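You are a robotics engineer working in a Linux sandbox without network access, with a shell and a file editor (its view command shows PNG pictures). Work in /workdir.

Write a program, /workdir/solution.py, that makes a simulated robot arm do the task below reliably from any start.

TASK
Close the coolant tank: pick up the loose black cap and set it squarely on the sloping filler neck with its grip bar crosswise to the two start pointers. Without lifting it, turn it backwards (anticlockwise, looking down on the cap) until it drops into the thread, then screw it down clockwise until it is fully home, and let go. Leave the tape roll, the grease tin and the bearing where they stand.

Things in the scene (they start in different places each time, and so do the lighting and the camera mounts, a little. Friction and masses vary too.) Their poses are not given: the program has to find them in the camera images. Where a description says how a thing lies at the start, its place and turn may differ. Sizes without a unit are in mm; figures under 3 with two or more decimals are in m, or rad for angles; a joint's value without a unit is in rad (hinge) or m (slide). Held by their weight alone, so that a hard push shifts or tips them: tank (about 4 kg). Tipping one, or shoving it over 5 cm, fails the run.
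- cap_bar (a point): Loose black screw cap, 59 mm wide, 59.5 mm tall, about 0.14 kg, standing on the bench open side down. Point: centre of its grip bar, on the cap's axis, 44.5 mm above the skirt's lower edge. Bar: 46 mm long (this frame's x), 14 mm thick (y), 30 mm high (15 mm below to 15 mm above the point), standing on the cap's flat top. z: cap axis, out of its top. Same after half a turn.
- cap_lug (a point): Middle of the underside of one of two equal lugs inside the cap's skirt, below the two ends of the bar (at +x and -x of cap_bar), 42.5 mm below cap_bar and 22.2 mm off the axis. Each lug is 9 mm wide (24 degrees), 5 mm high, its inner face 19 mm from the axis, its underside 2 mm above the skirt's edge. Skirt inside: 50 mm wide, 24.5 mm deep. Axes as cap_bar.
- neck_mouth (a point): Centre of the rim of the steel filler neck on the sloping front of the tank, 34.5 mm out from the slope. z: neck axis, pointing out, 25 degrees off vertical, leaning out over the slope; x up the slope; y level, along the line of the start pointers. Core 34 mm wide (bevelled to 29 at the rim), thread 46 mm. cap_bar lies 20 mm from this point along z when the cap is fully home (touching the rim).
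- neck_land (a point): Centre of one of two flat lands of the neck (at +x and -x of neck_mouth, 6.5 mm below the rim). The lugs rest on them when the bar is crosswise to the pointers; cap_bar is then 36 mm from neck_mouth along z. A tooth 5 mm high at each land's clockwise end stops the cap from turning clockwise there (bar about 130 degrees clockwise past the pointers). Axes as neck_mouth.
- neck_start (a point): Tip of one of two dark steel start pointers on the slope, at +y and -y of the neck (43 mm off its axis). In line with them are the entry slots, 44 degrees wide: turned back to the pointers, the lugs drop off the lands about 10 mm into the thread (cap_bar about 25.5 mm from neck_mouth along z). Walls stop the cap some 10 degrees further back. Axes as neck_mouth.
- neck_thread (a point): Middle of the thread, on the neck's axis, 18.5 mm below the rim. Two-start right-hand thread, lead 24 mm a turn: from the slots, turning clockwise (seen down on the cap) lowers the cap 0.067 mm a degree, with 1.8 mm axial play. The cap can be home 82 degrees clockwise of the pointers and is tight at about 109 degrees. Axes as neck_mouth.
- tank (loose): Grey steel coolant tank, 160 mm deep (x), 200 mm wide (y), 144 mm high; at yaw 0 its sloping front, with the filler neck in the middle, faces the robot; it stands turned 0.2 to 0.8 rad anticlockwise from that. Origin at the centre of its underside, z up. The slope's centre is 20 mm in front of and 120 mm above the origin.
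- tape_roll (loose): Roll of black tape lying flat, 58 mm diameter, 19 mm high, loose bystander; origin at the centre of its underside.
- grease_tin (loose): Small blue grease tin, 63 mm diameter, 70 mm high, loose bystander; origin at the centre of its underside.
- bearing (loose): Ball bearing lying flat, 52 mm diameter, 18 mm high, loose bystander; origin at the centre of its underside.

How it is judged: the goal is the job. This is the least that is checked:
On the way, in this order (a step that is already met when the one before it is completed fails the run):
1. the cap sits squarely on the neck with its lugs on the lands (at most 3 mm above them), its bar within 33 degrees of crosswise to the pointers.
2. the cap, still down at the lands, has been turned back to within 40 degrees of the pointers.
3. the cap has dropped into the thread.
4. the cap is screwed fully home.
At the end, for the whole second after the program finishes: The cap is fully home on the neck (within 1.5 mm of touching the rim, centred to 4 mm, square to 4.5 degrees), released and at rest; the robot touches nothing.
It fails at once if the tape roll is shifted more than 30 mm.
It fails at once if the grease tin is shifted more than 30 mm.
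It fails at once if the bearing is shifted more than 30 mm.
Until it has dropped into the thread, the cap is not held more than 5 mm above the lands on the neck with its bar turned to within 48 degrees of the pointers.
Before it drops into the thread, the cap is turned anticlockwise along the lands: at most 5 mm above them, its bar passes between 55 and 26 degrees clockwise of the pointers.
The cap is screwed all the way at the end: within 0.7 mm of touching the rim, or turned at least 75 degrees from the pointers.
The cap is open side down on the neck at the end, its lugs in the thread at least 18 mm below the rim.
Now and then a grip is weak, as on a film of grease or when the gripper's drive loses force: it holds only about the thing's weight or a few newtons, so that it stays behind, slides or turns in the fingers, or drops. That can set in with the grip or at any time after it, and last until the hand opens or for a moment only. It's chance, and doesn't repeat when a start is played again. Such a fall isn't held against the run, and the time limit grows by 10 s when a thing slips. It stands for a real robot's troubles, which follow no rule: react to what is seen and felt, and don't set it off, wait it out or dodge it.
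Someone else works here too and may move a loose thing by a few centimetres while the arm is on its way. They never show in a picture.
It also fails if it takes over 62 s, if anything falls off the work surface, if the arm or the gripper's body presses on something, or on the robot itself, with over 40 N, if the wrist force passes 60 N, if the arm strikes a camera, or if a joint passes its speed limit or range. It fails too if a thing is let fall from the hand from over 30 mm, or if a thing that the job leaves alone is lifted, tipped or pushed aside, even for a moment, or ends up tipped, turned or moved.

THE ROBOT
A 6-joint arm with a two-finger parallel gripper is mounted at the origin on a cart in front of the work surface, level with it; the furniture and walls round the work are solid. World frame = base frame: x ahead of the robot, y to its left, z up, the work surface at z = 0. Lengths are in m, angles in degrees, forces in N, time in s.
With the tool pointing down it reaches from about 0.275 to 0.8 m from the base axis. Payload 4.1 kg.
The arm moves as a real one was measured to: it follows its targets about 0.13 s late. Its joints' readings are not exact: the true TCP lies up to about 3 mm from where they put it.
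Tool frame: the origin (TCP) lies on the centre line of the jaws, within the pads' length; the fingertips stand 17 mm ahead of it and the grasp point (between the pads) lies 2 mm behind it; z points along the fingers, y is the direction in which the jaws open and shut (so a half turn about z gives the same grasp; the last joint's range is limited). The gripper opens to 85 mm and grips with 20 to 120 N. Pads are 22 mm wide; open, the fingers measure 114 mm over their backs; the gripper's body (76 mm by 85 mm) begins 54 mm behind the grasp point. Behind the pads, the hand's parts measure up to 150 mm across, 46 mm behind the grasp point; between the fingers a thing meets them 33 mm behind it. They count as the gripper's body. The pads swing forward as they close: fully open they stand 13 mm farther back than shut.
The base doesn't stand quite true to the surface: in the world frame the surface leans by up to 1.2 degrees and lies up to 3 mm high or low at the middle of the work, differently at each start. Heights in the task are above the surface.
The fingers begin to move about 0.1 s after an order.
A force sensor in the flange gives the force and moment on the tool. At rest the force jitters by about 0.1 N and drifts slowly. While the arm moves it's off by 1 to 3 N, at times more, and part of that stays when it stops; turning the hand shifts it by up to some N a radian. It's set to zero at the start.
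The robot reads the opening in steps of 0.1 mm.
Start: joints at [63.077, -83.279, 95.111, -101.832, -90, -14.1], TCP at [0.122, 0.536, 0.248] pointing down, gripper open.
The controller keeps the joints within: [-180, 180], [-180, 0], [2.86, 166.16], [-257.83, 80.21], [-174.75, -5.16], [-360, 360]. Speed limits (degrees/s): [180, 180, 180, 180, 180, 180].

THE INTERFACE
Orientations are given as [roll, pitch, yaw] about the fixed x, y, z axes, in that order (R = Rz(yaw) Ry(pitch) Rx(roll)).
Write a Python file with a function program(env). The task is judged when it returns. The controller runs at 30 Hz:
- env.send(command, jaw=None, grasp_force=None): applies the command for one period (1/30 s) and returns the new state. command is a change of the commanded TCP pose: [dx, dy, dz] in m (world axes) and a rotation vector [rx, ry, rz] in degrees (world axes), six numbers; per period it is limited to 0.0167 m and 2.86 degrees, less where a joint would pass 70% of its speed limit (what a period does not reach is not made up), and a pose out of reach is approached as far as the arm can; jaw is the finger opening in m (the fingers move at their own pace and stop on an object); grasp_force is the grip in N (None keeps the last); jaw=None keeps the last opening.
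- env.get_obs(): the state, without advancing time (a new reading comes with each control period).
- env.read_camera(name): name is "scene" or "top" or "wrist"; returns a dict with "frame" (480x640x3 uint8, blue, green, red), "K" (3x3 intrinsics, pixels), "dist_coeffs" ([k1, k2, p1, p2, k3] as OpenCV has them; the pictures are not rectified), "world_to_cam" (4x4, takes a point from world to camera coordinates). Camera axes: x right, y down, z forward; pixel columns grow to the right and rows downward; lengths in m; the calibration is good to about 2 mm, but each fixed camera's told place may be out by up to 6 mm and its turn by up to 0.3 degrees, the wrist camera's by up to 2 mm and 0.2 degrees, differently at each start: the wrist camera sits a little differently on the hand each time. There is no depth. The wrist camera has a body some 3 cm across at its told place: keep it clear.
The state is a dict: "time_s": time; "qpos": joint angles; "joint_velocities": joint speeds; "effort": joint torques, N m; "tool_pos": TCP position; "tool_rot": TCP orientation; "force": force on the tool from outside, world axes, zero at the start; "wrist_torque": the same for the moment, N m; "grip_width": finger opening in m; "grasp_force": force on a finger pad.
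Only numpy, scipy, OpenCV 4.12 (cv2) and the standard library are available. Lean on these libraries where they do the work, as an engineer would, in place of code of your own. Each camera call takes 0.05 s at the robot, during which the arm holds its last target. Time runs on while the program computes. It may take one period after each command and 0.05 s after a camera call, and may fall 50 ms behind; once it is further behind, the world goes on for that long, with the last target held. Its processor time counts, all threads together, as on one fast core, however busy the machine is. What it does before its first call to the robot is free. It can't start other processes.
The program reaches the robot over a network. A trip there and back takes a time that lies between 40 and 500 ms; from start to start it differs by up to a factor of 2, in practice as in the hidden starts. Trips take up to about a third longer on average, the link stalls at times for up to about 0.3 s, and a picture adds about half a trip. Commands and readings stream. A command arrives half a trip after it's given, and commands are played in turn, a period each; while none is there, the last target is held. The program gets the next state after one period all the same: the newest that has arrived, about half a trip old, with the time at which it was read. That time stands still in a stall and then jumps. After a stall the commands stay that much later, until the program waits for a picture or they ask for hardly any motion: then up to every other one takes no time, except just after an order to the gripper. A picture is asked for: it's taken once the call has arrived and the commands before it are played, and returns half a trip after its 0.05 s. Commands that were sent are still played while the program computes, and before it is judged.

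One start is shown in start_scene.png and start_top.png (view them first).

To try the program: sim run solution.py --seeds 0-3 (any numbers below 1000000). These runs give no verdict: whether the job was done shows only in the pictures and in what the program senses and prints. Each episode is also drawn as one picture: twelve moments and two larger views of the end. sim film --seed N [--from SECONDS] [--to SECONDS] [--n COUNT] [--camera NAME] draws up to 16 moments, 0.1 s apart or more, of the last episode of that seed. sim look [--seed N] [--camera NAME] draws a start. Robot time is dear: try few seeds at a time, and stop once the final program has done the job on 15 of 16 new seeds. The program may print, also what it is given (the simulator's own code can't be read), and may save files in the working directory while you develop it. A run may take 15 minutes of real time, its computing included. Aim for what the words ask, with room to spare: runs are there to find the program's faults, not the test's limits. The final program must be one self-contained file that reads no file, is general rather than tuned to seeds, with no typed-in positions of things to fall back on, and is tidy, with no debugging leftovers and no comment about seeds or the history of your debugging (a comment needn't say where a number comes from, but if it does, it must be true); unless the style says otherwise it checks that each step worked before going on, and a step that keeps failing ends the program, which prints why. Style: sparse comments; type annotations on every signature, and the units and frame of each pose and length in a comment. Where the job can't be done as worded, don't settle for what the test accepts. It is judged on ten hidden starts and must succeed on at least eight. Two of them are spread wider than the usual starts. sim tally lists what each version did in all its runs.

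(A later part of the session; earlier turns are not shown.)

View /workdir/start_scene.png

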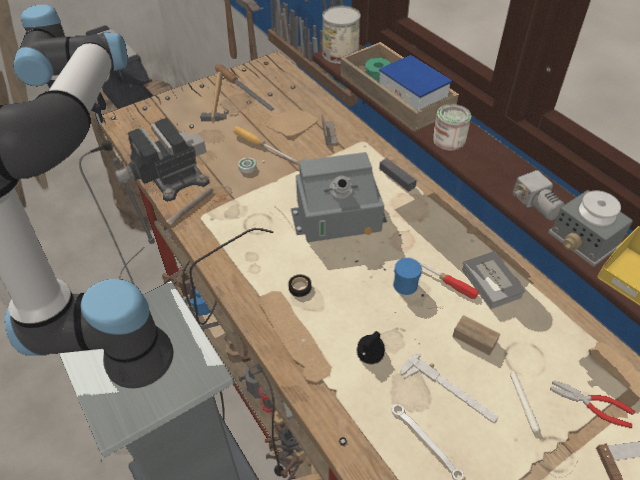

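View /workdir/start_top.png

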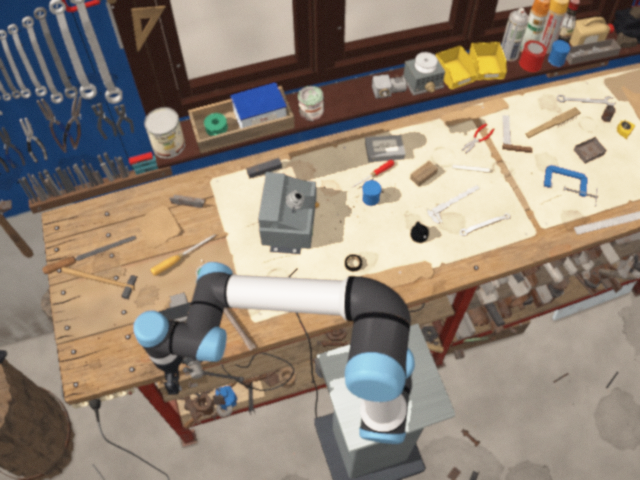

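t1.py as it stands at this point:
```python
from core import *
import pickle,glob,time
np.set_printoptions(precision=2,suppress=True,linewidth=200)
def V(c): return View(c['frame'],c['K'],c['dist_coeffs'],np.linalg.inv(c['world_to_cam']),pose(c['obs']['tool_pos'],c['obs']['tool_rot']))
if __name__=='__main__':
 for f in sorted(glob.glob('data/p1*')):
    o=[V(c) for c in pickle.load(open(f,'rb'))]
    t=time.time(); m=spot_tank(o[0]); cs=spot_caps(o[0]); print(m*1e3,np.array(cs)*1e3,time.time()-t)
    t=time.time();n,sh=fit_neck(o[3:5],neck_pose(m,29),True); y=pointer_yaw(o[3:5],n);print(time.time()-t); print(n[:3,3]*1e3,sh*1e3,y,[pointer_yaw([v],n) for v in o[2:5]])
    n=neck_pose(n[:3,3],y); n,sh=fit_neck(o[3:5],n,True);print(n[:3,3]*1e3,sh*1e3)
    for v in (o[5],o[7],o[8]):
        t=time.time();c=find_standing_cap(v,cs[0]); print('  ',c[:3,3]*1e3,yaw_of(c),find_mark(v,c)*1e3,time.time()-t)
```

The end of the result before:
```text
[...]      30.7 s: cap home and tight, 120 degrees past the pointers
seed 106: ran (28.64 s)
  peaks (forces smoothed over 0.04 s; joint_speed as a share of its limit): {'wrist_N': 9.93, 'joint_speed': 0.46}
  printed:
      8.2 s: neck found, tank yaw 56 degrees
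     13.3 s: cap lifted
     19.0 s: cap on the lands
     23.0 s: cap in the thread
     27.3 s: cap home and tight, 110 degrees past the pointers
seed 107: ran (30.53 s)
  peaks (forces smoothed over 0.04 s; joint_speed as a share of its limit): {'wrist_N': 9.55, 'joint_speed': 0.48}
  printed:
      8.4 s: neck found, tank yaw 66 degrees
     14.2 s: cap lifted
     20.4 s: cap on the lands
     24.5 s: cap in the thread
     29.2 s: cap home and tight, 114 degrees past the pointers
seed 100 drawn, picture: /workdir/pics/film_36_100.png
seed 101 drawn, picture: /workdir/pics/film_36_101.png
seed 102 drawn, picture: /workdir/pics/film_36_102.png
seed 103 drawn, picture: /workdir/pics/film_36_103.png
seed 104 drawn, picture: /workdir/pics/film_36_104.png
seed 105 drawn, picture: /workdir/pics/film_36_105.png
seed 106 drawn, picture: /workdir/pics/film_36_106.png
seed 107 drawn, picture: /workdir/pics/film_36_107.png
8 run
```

```bash
cd /workdir; sim run solution.py --seeds 108-115; sim tally | tail -12; python3 - <<'E'
import cv2,glob,numpy as np
t=[]
for s in range(100,116):
    im=cv2.imread(sorted(glob.glob(f'pics/film_*_{s}.png'))[-1]); t.append(cv2.putText(cv2.resize(im[675:],(640,240),interpolation=cv2.INTER_AREA),str(s),(5,40),0,.8,(0,0,255),2))
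t+= [t[0]*0]*2
cv2.imwrite('m.png',np.vstack([np.hstack(t[i:i+3]) for i in range(0,18,3)]))
E
```

View /workdir/m.png

```text
seed 108: ran (30.45 s)
  peaks (forces smoothed over 0.04 s; joint_speed as a share of its limit): {'wrist_N': 10.96, 'joint_speed': 0.47}; upsets: ['cap was moved 27 mm at 9.4 s']
  printed:
      8.2 s: neck found, tank yaw 53 degrees
     14.1 s: cap lifted
     20.5 s: cap on the lands
     24.7 s: cap in the thread
     29.1 s: cap home and tight, 110 degrees past the pointers
seed 109: ran (36.88 s)
  peaks (forces smoothed over 0.04 s; joint_speed as a share of its limit): {'wrist_N': 11.98, 'joint_speed': 0.48}
  printed:
      7.7 s: neck found, tank yaw 53 degrees
     10.4 s: no standing cap at [ 0.63 -0.22]: what is seen does not fit the cap's outline
     13.2 s: no standing cap at [0.41 0.01]: the dark thing there is not the standing cap
     20.1 s: cap lifted
     26.9 s: cap on the lands
     31.1 s: cap in the thread
     35.5 s: cap home and tight, 113 degrees past the pointers
seed 110: ran (35.23 s)
  peaks (forces smoothed over 0.04 s; joint_speed as a share of its limit): {'wrist_N': 6.39, 'joint_speed': 0.47}
  printed:
      8.6 s: neck found, tank yaw 58 degrees
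     13.1 s: setting the cap on the neck: the fingers have no firm hold of the bar
     18.8 s: cap lifted
     24.7 s: cap on the lands
     29.2 s: cap in the thread
     33.9 s: cap home and tight, 114 degrees past the pointers
seed 111: ran (29.74 s)
  peaks (forces smoothed over 0.04 s; joint_speed as a share of its limit): {'wrist_N': 10.7, 'joint_speed': 0.5}
  printed:
      8.2 s: neck found, tank yaw 64 degrees
     13.6 s: cap lifted
     19.6 s: cap on the lands
     23.8 s: cap in the thread
     28.4 s: cap home and tight, 113 degrees past the pointers
seed 112: ran (29.55 s)
  peaks (forces smoothed over 0.04 s; joint_speed as a share of its limit): {'wrist_N': 10.7, 'joint_speed': 0.45}
  printed:
      7.7 s: neck found, tank yaw 42 degrees
     13.1 s: cap lifted
     19.8 s: cap on the lands
     23.8 s: cap in the thread
     28.2 s: cap home and tight, 111 degrees past the pointers
seed 113: ran (31.94 s)
  peaks (forces smoothed over 0.04 s; joint_speed as a share of its limit): {'wrist_N': 9.71, 'joint_speed': 0.52}
  printed:
      8.5 s: neck found, tank yaw 62 degrees
     15.2 s: cap lifted
     21.5 s: cap on the lands
     25.6 s: cap in the thread
     30.6 s: cap home and tight, 120 degrees past the pointers
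seed 114: ran (34.83 s)
  peaks (forces smoothed over 0.04 s; joint_speed as a share of its limit): {'wrist_N': 13.17, 'joint_speed': 0.5}
  printed:
      7.9 s: neck found, tank yaw 65 degrees
     12.9 s: setting the cap on the neck: the fingers have no firm hold of the bar
     18.5 s: cap lifted
     24.6 s: cap on the lands
     28.9 s: cap in the thread
     33.5 s: cap home and tight, 112 degrees past the pointers
seed 115: ran (38.57 s)
  peaks (forces smoothed over 0.04 s; joint_speed as a share of its limit): {'wrist_N': 10.59, 'joint_speed': 0.48}
  printed:
      8.2 s: neck found, tank yaw 69 degrees
     14.2 s: setting the cap on the neck: the cap did not come up firmly with the hand
     21.2 s: cap lifted
     28.2 s: cap on the lands
     32.3 s: cap in the thread
     37.2 s: cap home and tight, 117 degrees past the pointers
seed 108 drawn, picture: /workdir/pics/film_44_108.png
seed 109 drawn, picture: /workdir/pics/film_44_109.png
seed 110 drawn, picture: /workdir/pics/film_44_110.png
seed 111 drawn, picture: /workdir/pics/film_44_111.png
seed 112 drawn, picture: /workdir/pics/film_44_112.png
seed 113 drawn, picture: /workdir/pics/film_44_113.png
seed 114 drawn, picture: /workdir/pics/film_44_114.png
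seed 115 drawn, picture: /workdir/pics/film_44_115.png
8 run
version 3, dev.py: 1 runs, on seeds 0; peak wrist force 22 N, highest fall 0 mm, largest shift of a thing to be left alone 0 mm
version 4, dev.py: 6 runs, on seeds 1-6; peak wrist force 27 N, highest fall 0 mm, largest shift of a thing to be left alone 0 mm
version 5, dev.py: 8 runs, on seeds 4-11; peak wrist force 17 N, highest fall 0 mm, largest shift of a thing to be left alone 0 mm
version 6, dev_4.py: 1 runs, on seeds 4; peak wrist force 5 N, highest fall 136 mm, largest shift of a thing to be left alone 7 mm
version 7, dev_5.py: 1 runs, on seeds 5; peak wrist force 6 N, highest fall 60 mm, largest shift of a thing to be left alone 0 mm
version 8, dev_7.py: 1 runs, on seeds 7; peak wrist force 10 N, highest fall 5 mm, largest shift of a thing to be left alone 0 mm
version 9, dev_9.py: 1 runs, on seeds 9; peak wrist force 10 N, highest fall 0 mm, largest shift of a thing to be left alone 0 mm
version 10, dev_11.py: 1 runs, on seeds 11; peak wrist force 17 N, highest fall 0 mm, largest shift of a thing to be left alone 0 mm
version 11, dev_8.py: 1 runs, on seeds 8; peak wrist force 8 N, highest fall 0 mm, largest shift of a thing to be left alone 0 mm
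version 12, dev_9.py: 1 runs, on seeds 9; peak wrist force 20 N, highest fall 74 mm, largest shift of a thing to be left alone 0 mm
version 13, dev_7.py: 1 runs, on seeds 7; peak wrist force 9 N, highest fall 131 mm, largest shift of a thing to be left alone 72 mm
version 14, solution.py as it stands: 16 runs, on seeds 100-115; peak wrist force 13 N, highest fall 0 mm, largest shift of a thing to be left alone 0 mm
```

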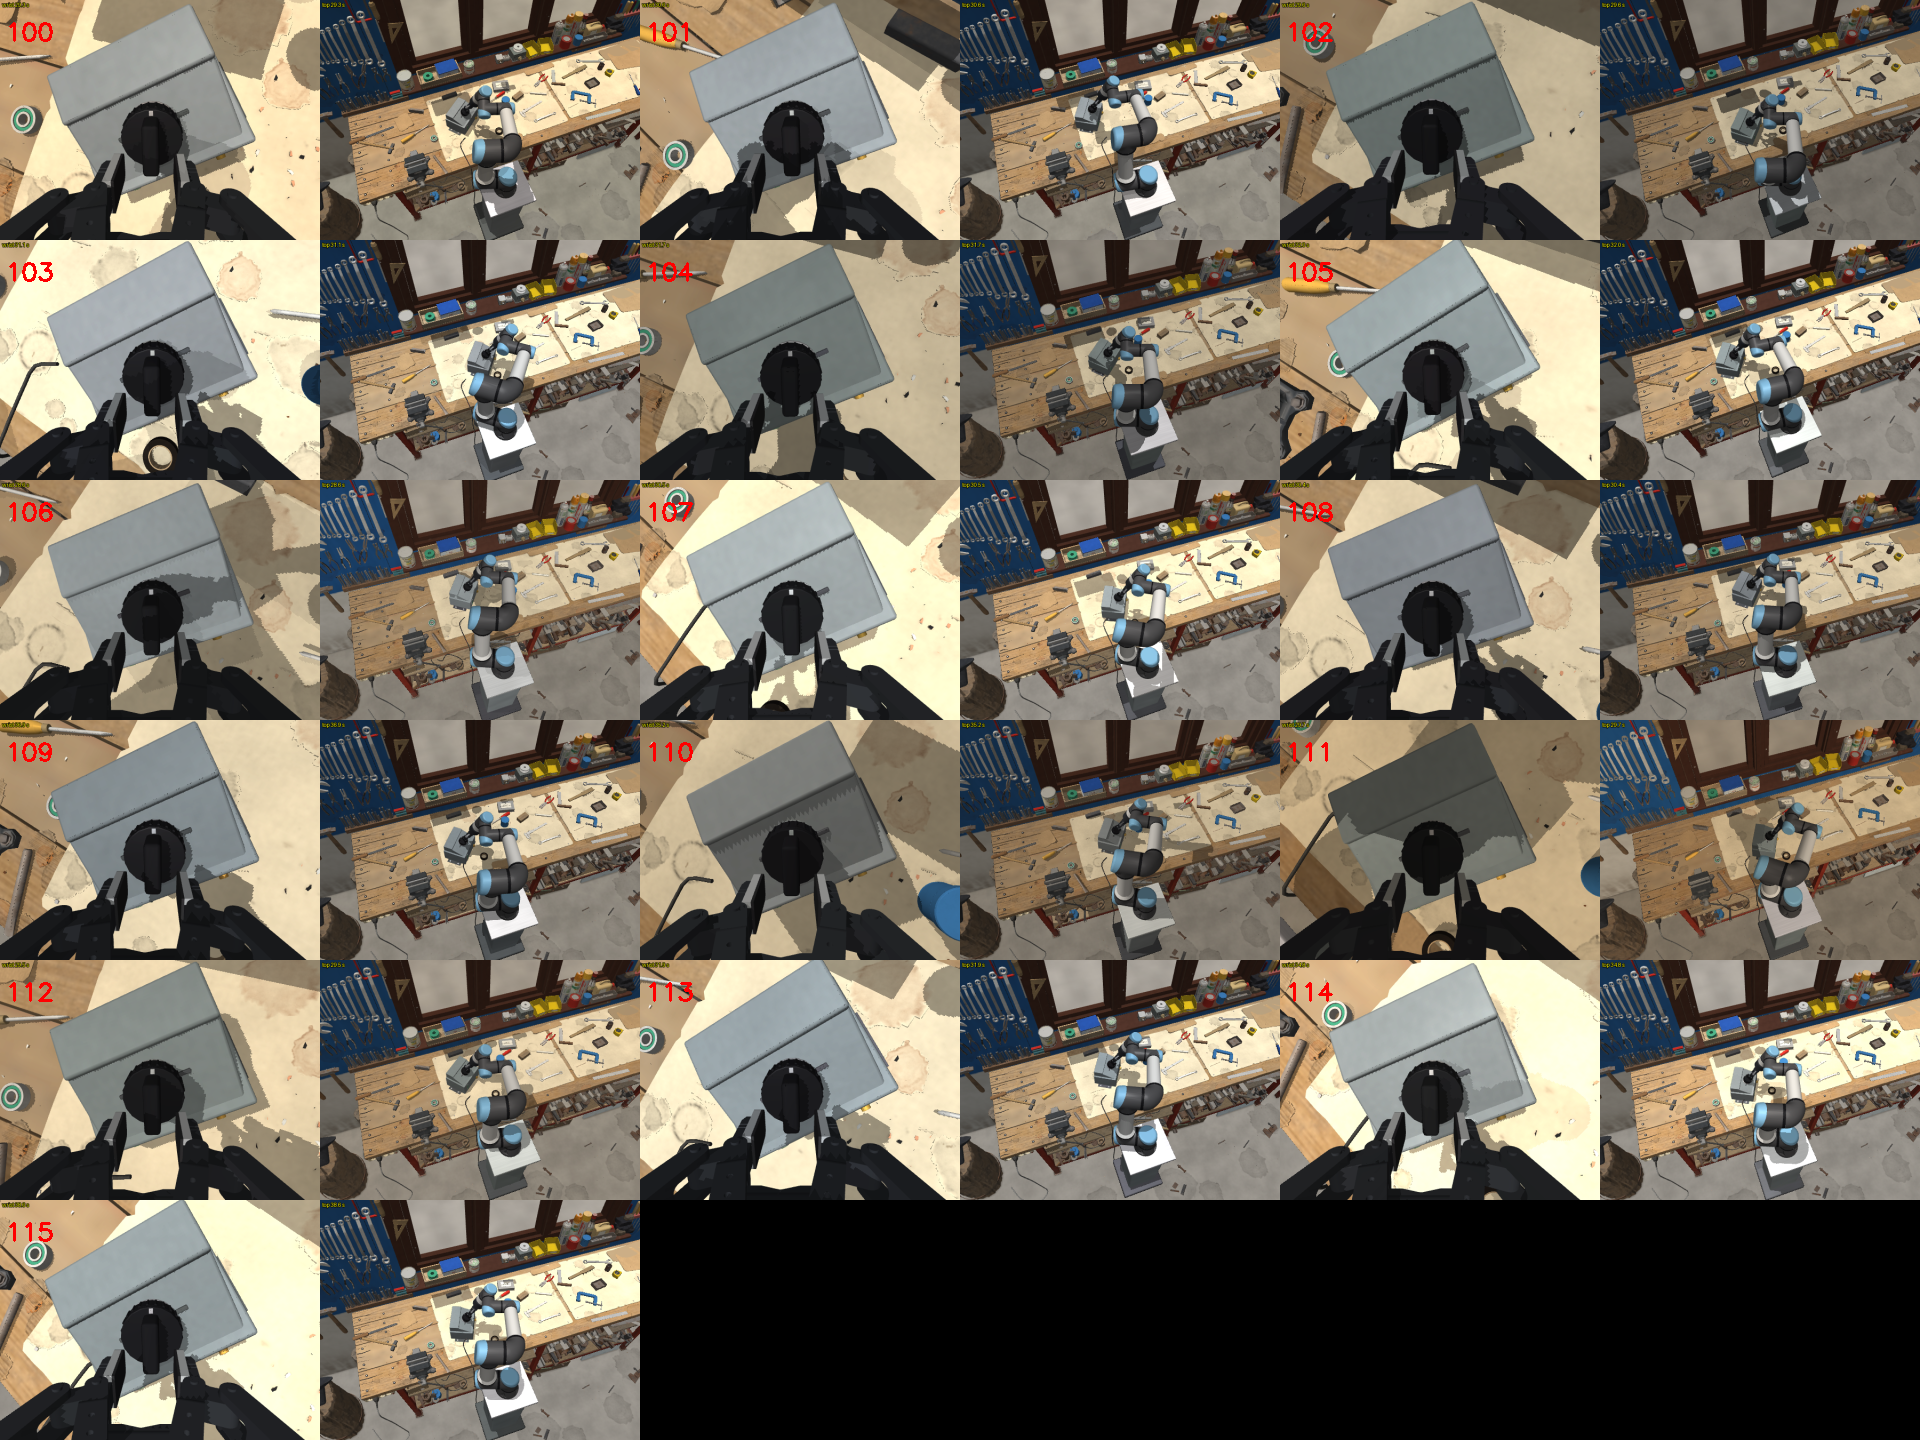

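```bash
cd /workdir; sim film --seed 109 --from 0 --to 18 --n 12; grep -n -i -E "dbg|NOTE|seed|lambda|open\(" solution.py; python3 - <<'E'
import ast
t=ast.parse(open('solution.py').read())
print([f.name for f in ast.walk(t) if isinstance(f,ast.FunctionDef) and (f.returns is None or any(a.annotation is None and a.arg!='self' for a in f.args.args))])
E
mkdir -p dev; mv an?.py t?.py show*.py probe?.py exp1.py inj.* rec.py core.py arm.py job.py dev.py m*.png data dev/; rm -rf __pycache__; ls; cp $(ls -t pics/* | head -1) dev/last.png
```

View /workdir/dev/last.png

```text
picture: /workdir/pics/part_0_109.png
[]
dev
pics
solution.py
start_scene.png
start_top.png
```

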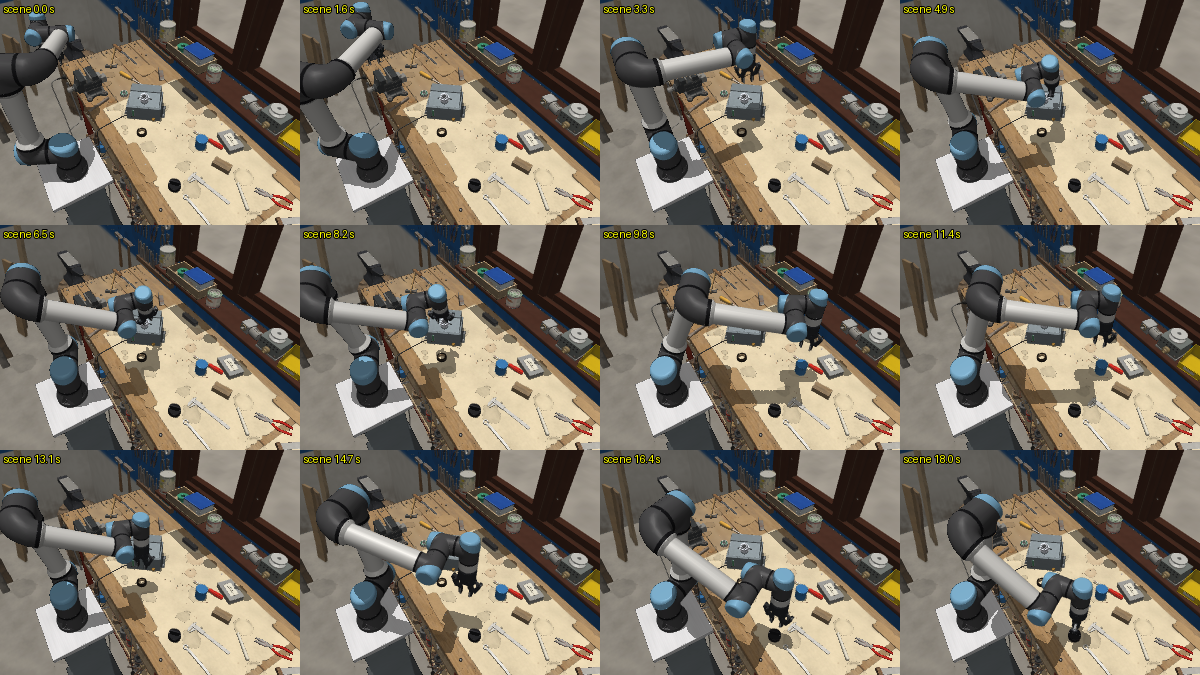

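```bash
cd /workdir/dev; cat > t6.py <<'E'
from t1 import *
import subprocess,os,sys
log,shots=pickle.load(open('data/r_1223.pkl','rb')); base=V(shots[0])
tiles=[]
for s in [109]+list(range(200,240)):
    f=f'data/look_{s}.png'
    if not os.path.exists(f):
        p=subprocess.run(f'cd /workdir; sim look --seed {s} --camera scene',shell=True,capture_output=True,text=True).stdout.split()[-1]; os.rename(p,f)
    v=View(cv2.imread(f),base.K,base.distortion,base.camera,base.tool)
    flat,points,reach=bench_map(v,.022,.004); reach&=points[...,0]<.7
    sc=np.where(reach,dark_disc_score(flat,.004,.025,(.046,.058)),-1).ravel(); P=points.reshape(-1,3); out=[]
    for k in range(4):
        i=sc.argmax(); out.append(f'{sc[i]:.2f}@({P[i,0]:.2f},{P[i,1]:.2f})'); q=P[i]; sc[np.linalg.norm(P-q,axis=1)<.06]=-1
        if k==0: u=v.project(q).astype(int); tiles.append(cv2.resize(cv2.getRectSubPix(v.image,(70,70),(float(u[0]),float(u[1]))),(140,140)))
    print(s,*out)
tiles+=[cv2.resize(cv2.imread('data/look_109.png')[360:430,335:405],(140,140))]
cv2.imwrite('m.png',np.vstack([np.hstack(tiles[i:i+7]) for i in range(0,42,7)]))
E
python3 t6.py
```

View /workdir/dev/m.png

```text
109 0.80@(0.38,-0.02) 0.78@(0.58,-0.27) 0.63@(0.34,-0.38) 0.58@(0.53,0.04)
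200 1.75@(0.44,-0.20) 0.83@(0.55,-0.14) 0.66@(0.34,-0.06) 0.56@(0.46,0.10)
201 1.70@(0.48,-0.16) 0.84@(0.56,-0.26) 0.67@(0.34,-0.04) 0.60@(0.53,-0.04)
202 1.63@(0.42,-0.28) 0.72@(0.57,-0.26) 0.56@(0.32,-0.02) 0.54@(0.49,0.02)
203 1.71@(0.42,-0.27) 0.69@(0.36,-0.03) 0.64@(0.62,-0.20) 0.53@(0.53,-0.02)
204 1.70@(0.39,-0.22) 0.69@(0.39,-0.03) 0.56@(0.60,-0.19) 0.53@(0.67,0.07)
205 1.49@(0.49,-0.20) 0.58@(0.31,-0.00) 0.33@(0.60,-0.38) 0.32@(0.33,0.47)
206 0.95@(0.49,-0.31) 0.56@(0.57,-0.26) 0.49@(0.36,-0.01) 0.41@(0.60,-0.38)
207 1.38@(0.46,-0.30) 0.56@(0.56,-0.23) 0.48@(0.34,0.02) 0.44@(0.57,-0.39)
208 1.02@(0.58,-0.13) 0.68@(0.56,-0.25) 0.46@(0.34,-0.09) 0.46@(0.62,-0.37)
209 1.62@(0.51,-0.16) 0.78@(0.60,-0.22) 0.63@(0.36,-0.09) 0.56@(0.62,-0.38)
210 1.65@(0.54,-0.14) 0.83@(0.62,-0.18) 0.66@(0.37,-0.07) 0.55@(0.57,0.02)
211 0.87@(0.55,-0.07) 0.46@(0.35,-0.01) 0.40@(0.59,-0.21) 0.39@(0.60,-0.39)
212 1.09@(0.37,-0.23) 0.68@(0.61,-0.18) 0.51@(0.34,-0.04) 0.47@(0.64,-0.36)
213 1.64@(0.53,-0.30) 0.78@(0.50,-0.14) 0.67@(0.32,-0.10) 0.56@(0.58,-0.42)
214 1.73@(0.48,-0.29) 0.97@(0.57,-0.22) 0.73@(0.37,-0.06) 0.65@(0.52,0.14)
215 1.55@(0.45,-0.30) 0.84@(0.57,-0.21) 0.69@(0.34,-0.10) 0.59@(0.45,0.09)
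216 1.64@(0.46,-0.26) 0.73@(0.60,-0.20) 0.70@(0.36,-0.06) 0.55@(0.63,-0.38)
217 1.70@(0.46,-0.18) 0.82@(0.60,-0.22) 0.72@(0.38,-0.08) 0.56@(0.60,-0.41)
218 1.62@(0.33,-0.33) 0.88@(0.40,-0.04) 0.56@(0.59,-0.18) 0.48@(0.60,-0.41)
219 0.96@(0.35,-0.31) 0.74@(0.58,-0.23) 0.52@(0.59,-0.09) 0.49@(0.35,-0.10)
220 1.62@(0.38,-0.16) 0.87@(0.58,-0.20) 0.77@(0.43,-0.05) 0.61@(0.47,0.14)
221 1.61@(0.43,-0.21) 0.66@(0.56,-0.24) 0.66@(0.38,-0.06) 0.50@(0.59,0.05)
222 1.67@(0.50,-0.22) 0.72@(0.59,-0.24) 0.68@(0.30,-0.08) 0.61@(0.52,-0.08)
223 1.61@(0.49,-0.30) 0.55@(0.30,-0.02) 0.46@(0.58,-0.38) 0.44@(0.55,-0.23)
224 1.70@(0.52,-0.21) 0.93@(0.58,-0.29) 0.62@(0.32,-0.16) 0.59@(0.60,-0.41)
225 1.62@(0.47,-0.17) 0.76@(0.57,-0.21) 0.64@(0.33,-0.03) 0.54@(0.59,0.05)
226 1.69@(0.45,-0.31) 0.76@(0.59,-0.23) 0.63@(0.35,-0.05) 0.53@(0.66,-0.03)
227 1.63@(0.41,-0.22) 0.68@(0.57,-0.25) 0.58@(0.33,-0.15) 0.54@(0.60,-0.40)
228 1.09@(0.44,-0.19) 0.75@(0.59,-0.24) 0.55@(0.29,-0.04) 0.54@(0.60,-0.38)
229 1.05@(0.54,-0.24) 0.45@(0.35,-0.05) 0.43@(0.62,-0.39) 0.42@(0.56,-0.14)
230 0.97@(0.39,-0.24) 0.69@(0.54,-0.22) 0.53@(0.58,-0.40) 0.50@(0.51,-0.04)
231 1.65@(0.48,-0.18) 0.65@(0.39,-0.10) 0.49@(0.58,-0.19) 0.43@(0.61,-0.38)
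232 0.97@(0.41,-0.18) 0.70@(0.60,-0.21) 0.50@(0.62,-0.39) 0.47@(0.38,-0.10)
233 0.95@(0.53,-0.19) 0.48@(0.34,-0.09) 0.35@(0.62,-0.21) 0.32@(0.63,-0.40)
234 1.40@(0.59,-0.19) 0.63@(0.37,-0.07) 0.51@(0.57,-0.05) 0.36@(0.62,-0.38)
235 1.04@(0.50,-0.29) 0.68@(0.60,-0.22) 0.57@(0.34,-0.04) 0.47@(0.58,-0.02)
236 1.75@(0.36,-0.17) 1.04@(0.57,-0.28) 0.80@(0.51,-0.09) 0.76@(0.37,-0.02)
237 1.68@(0.52,-0.14) 0.72@(0.59,-0.19) 0.71@(0.36,-0.04) 0.55@(0.61,-0.42)
238 1.09@(0.53,-0.16) 0.57@(0.59,-0.24) 0.51@(0.35,-0.06) 0.45@(0.61,-0.02)
239 1.73@(0.51,-0.29) 0.77@(0.57,-0.22) 0.68@(0.51,-0.12) 0.66@(0.38,-0.03)
```

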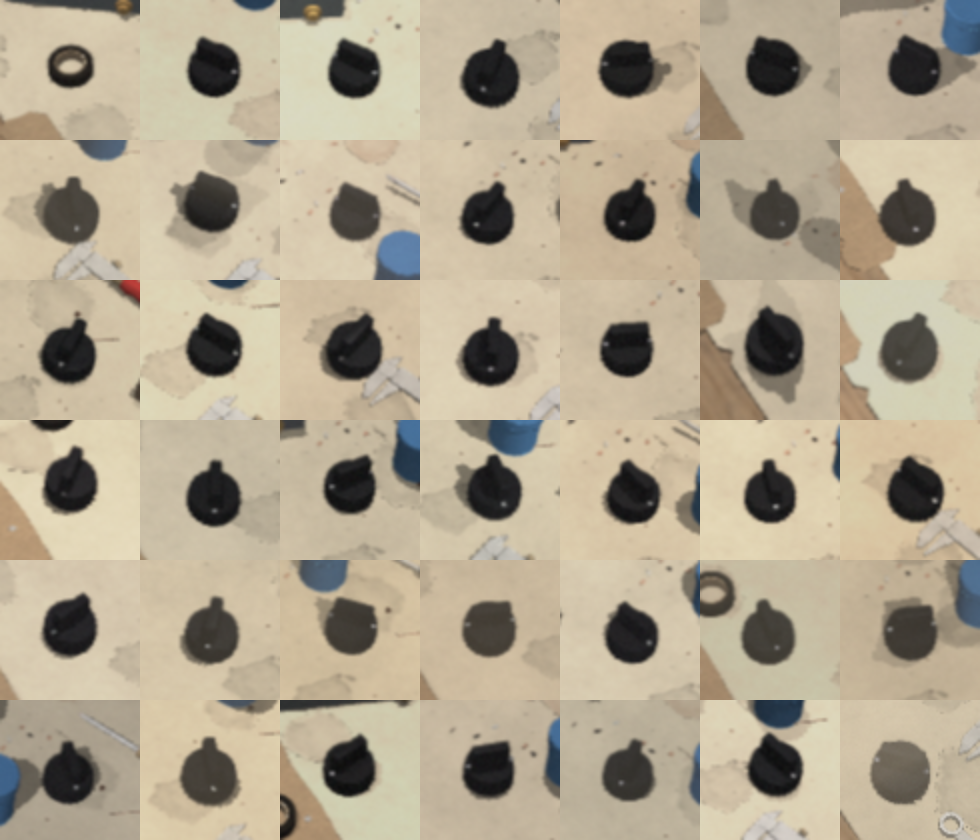

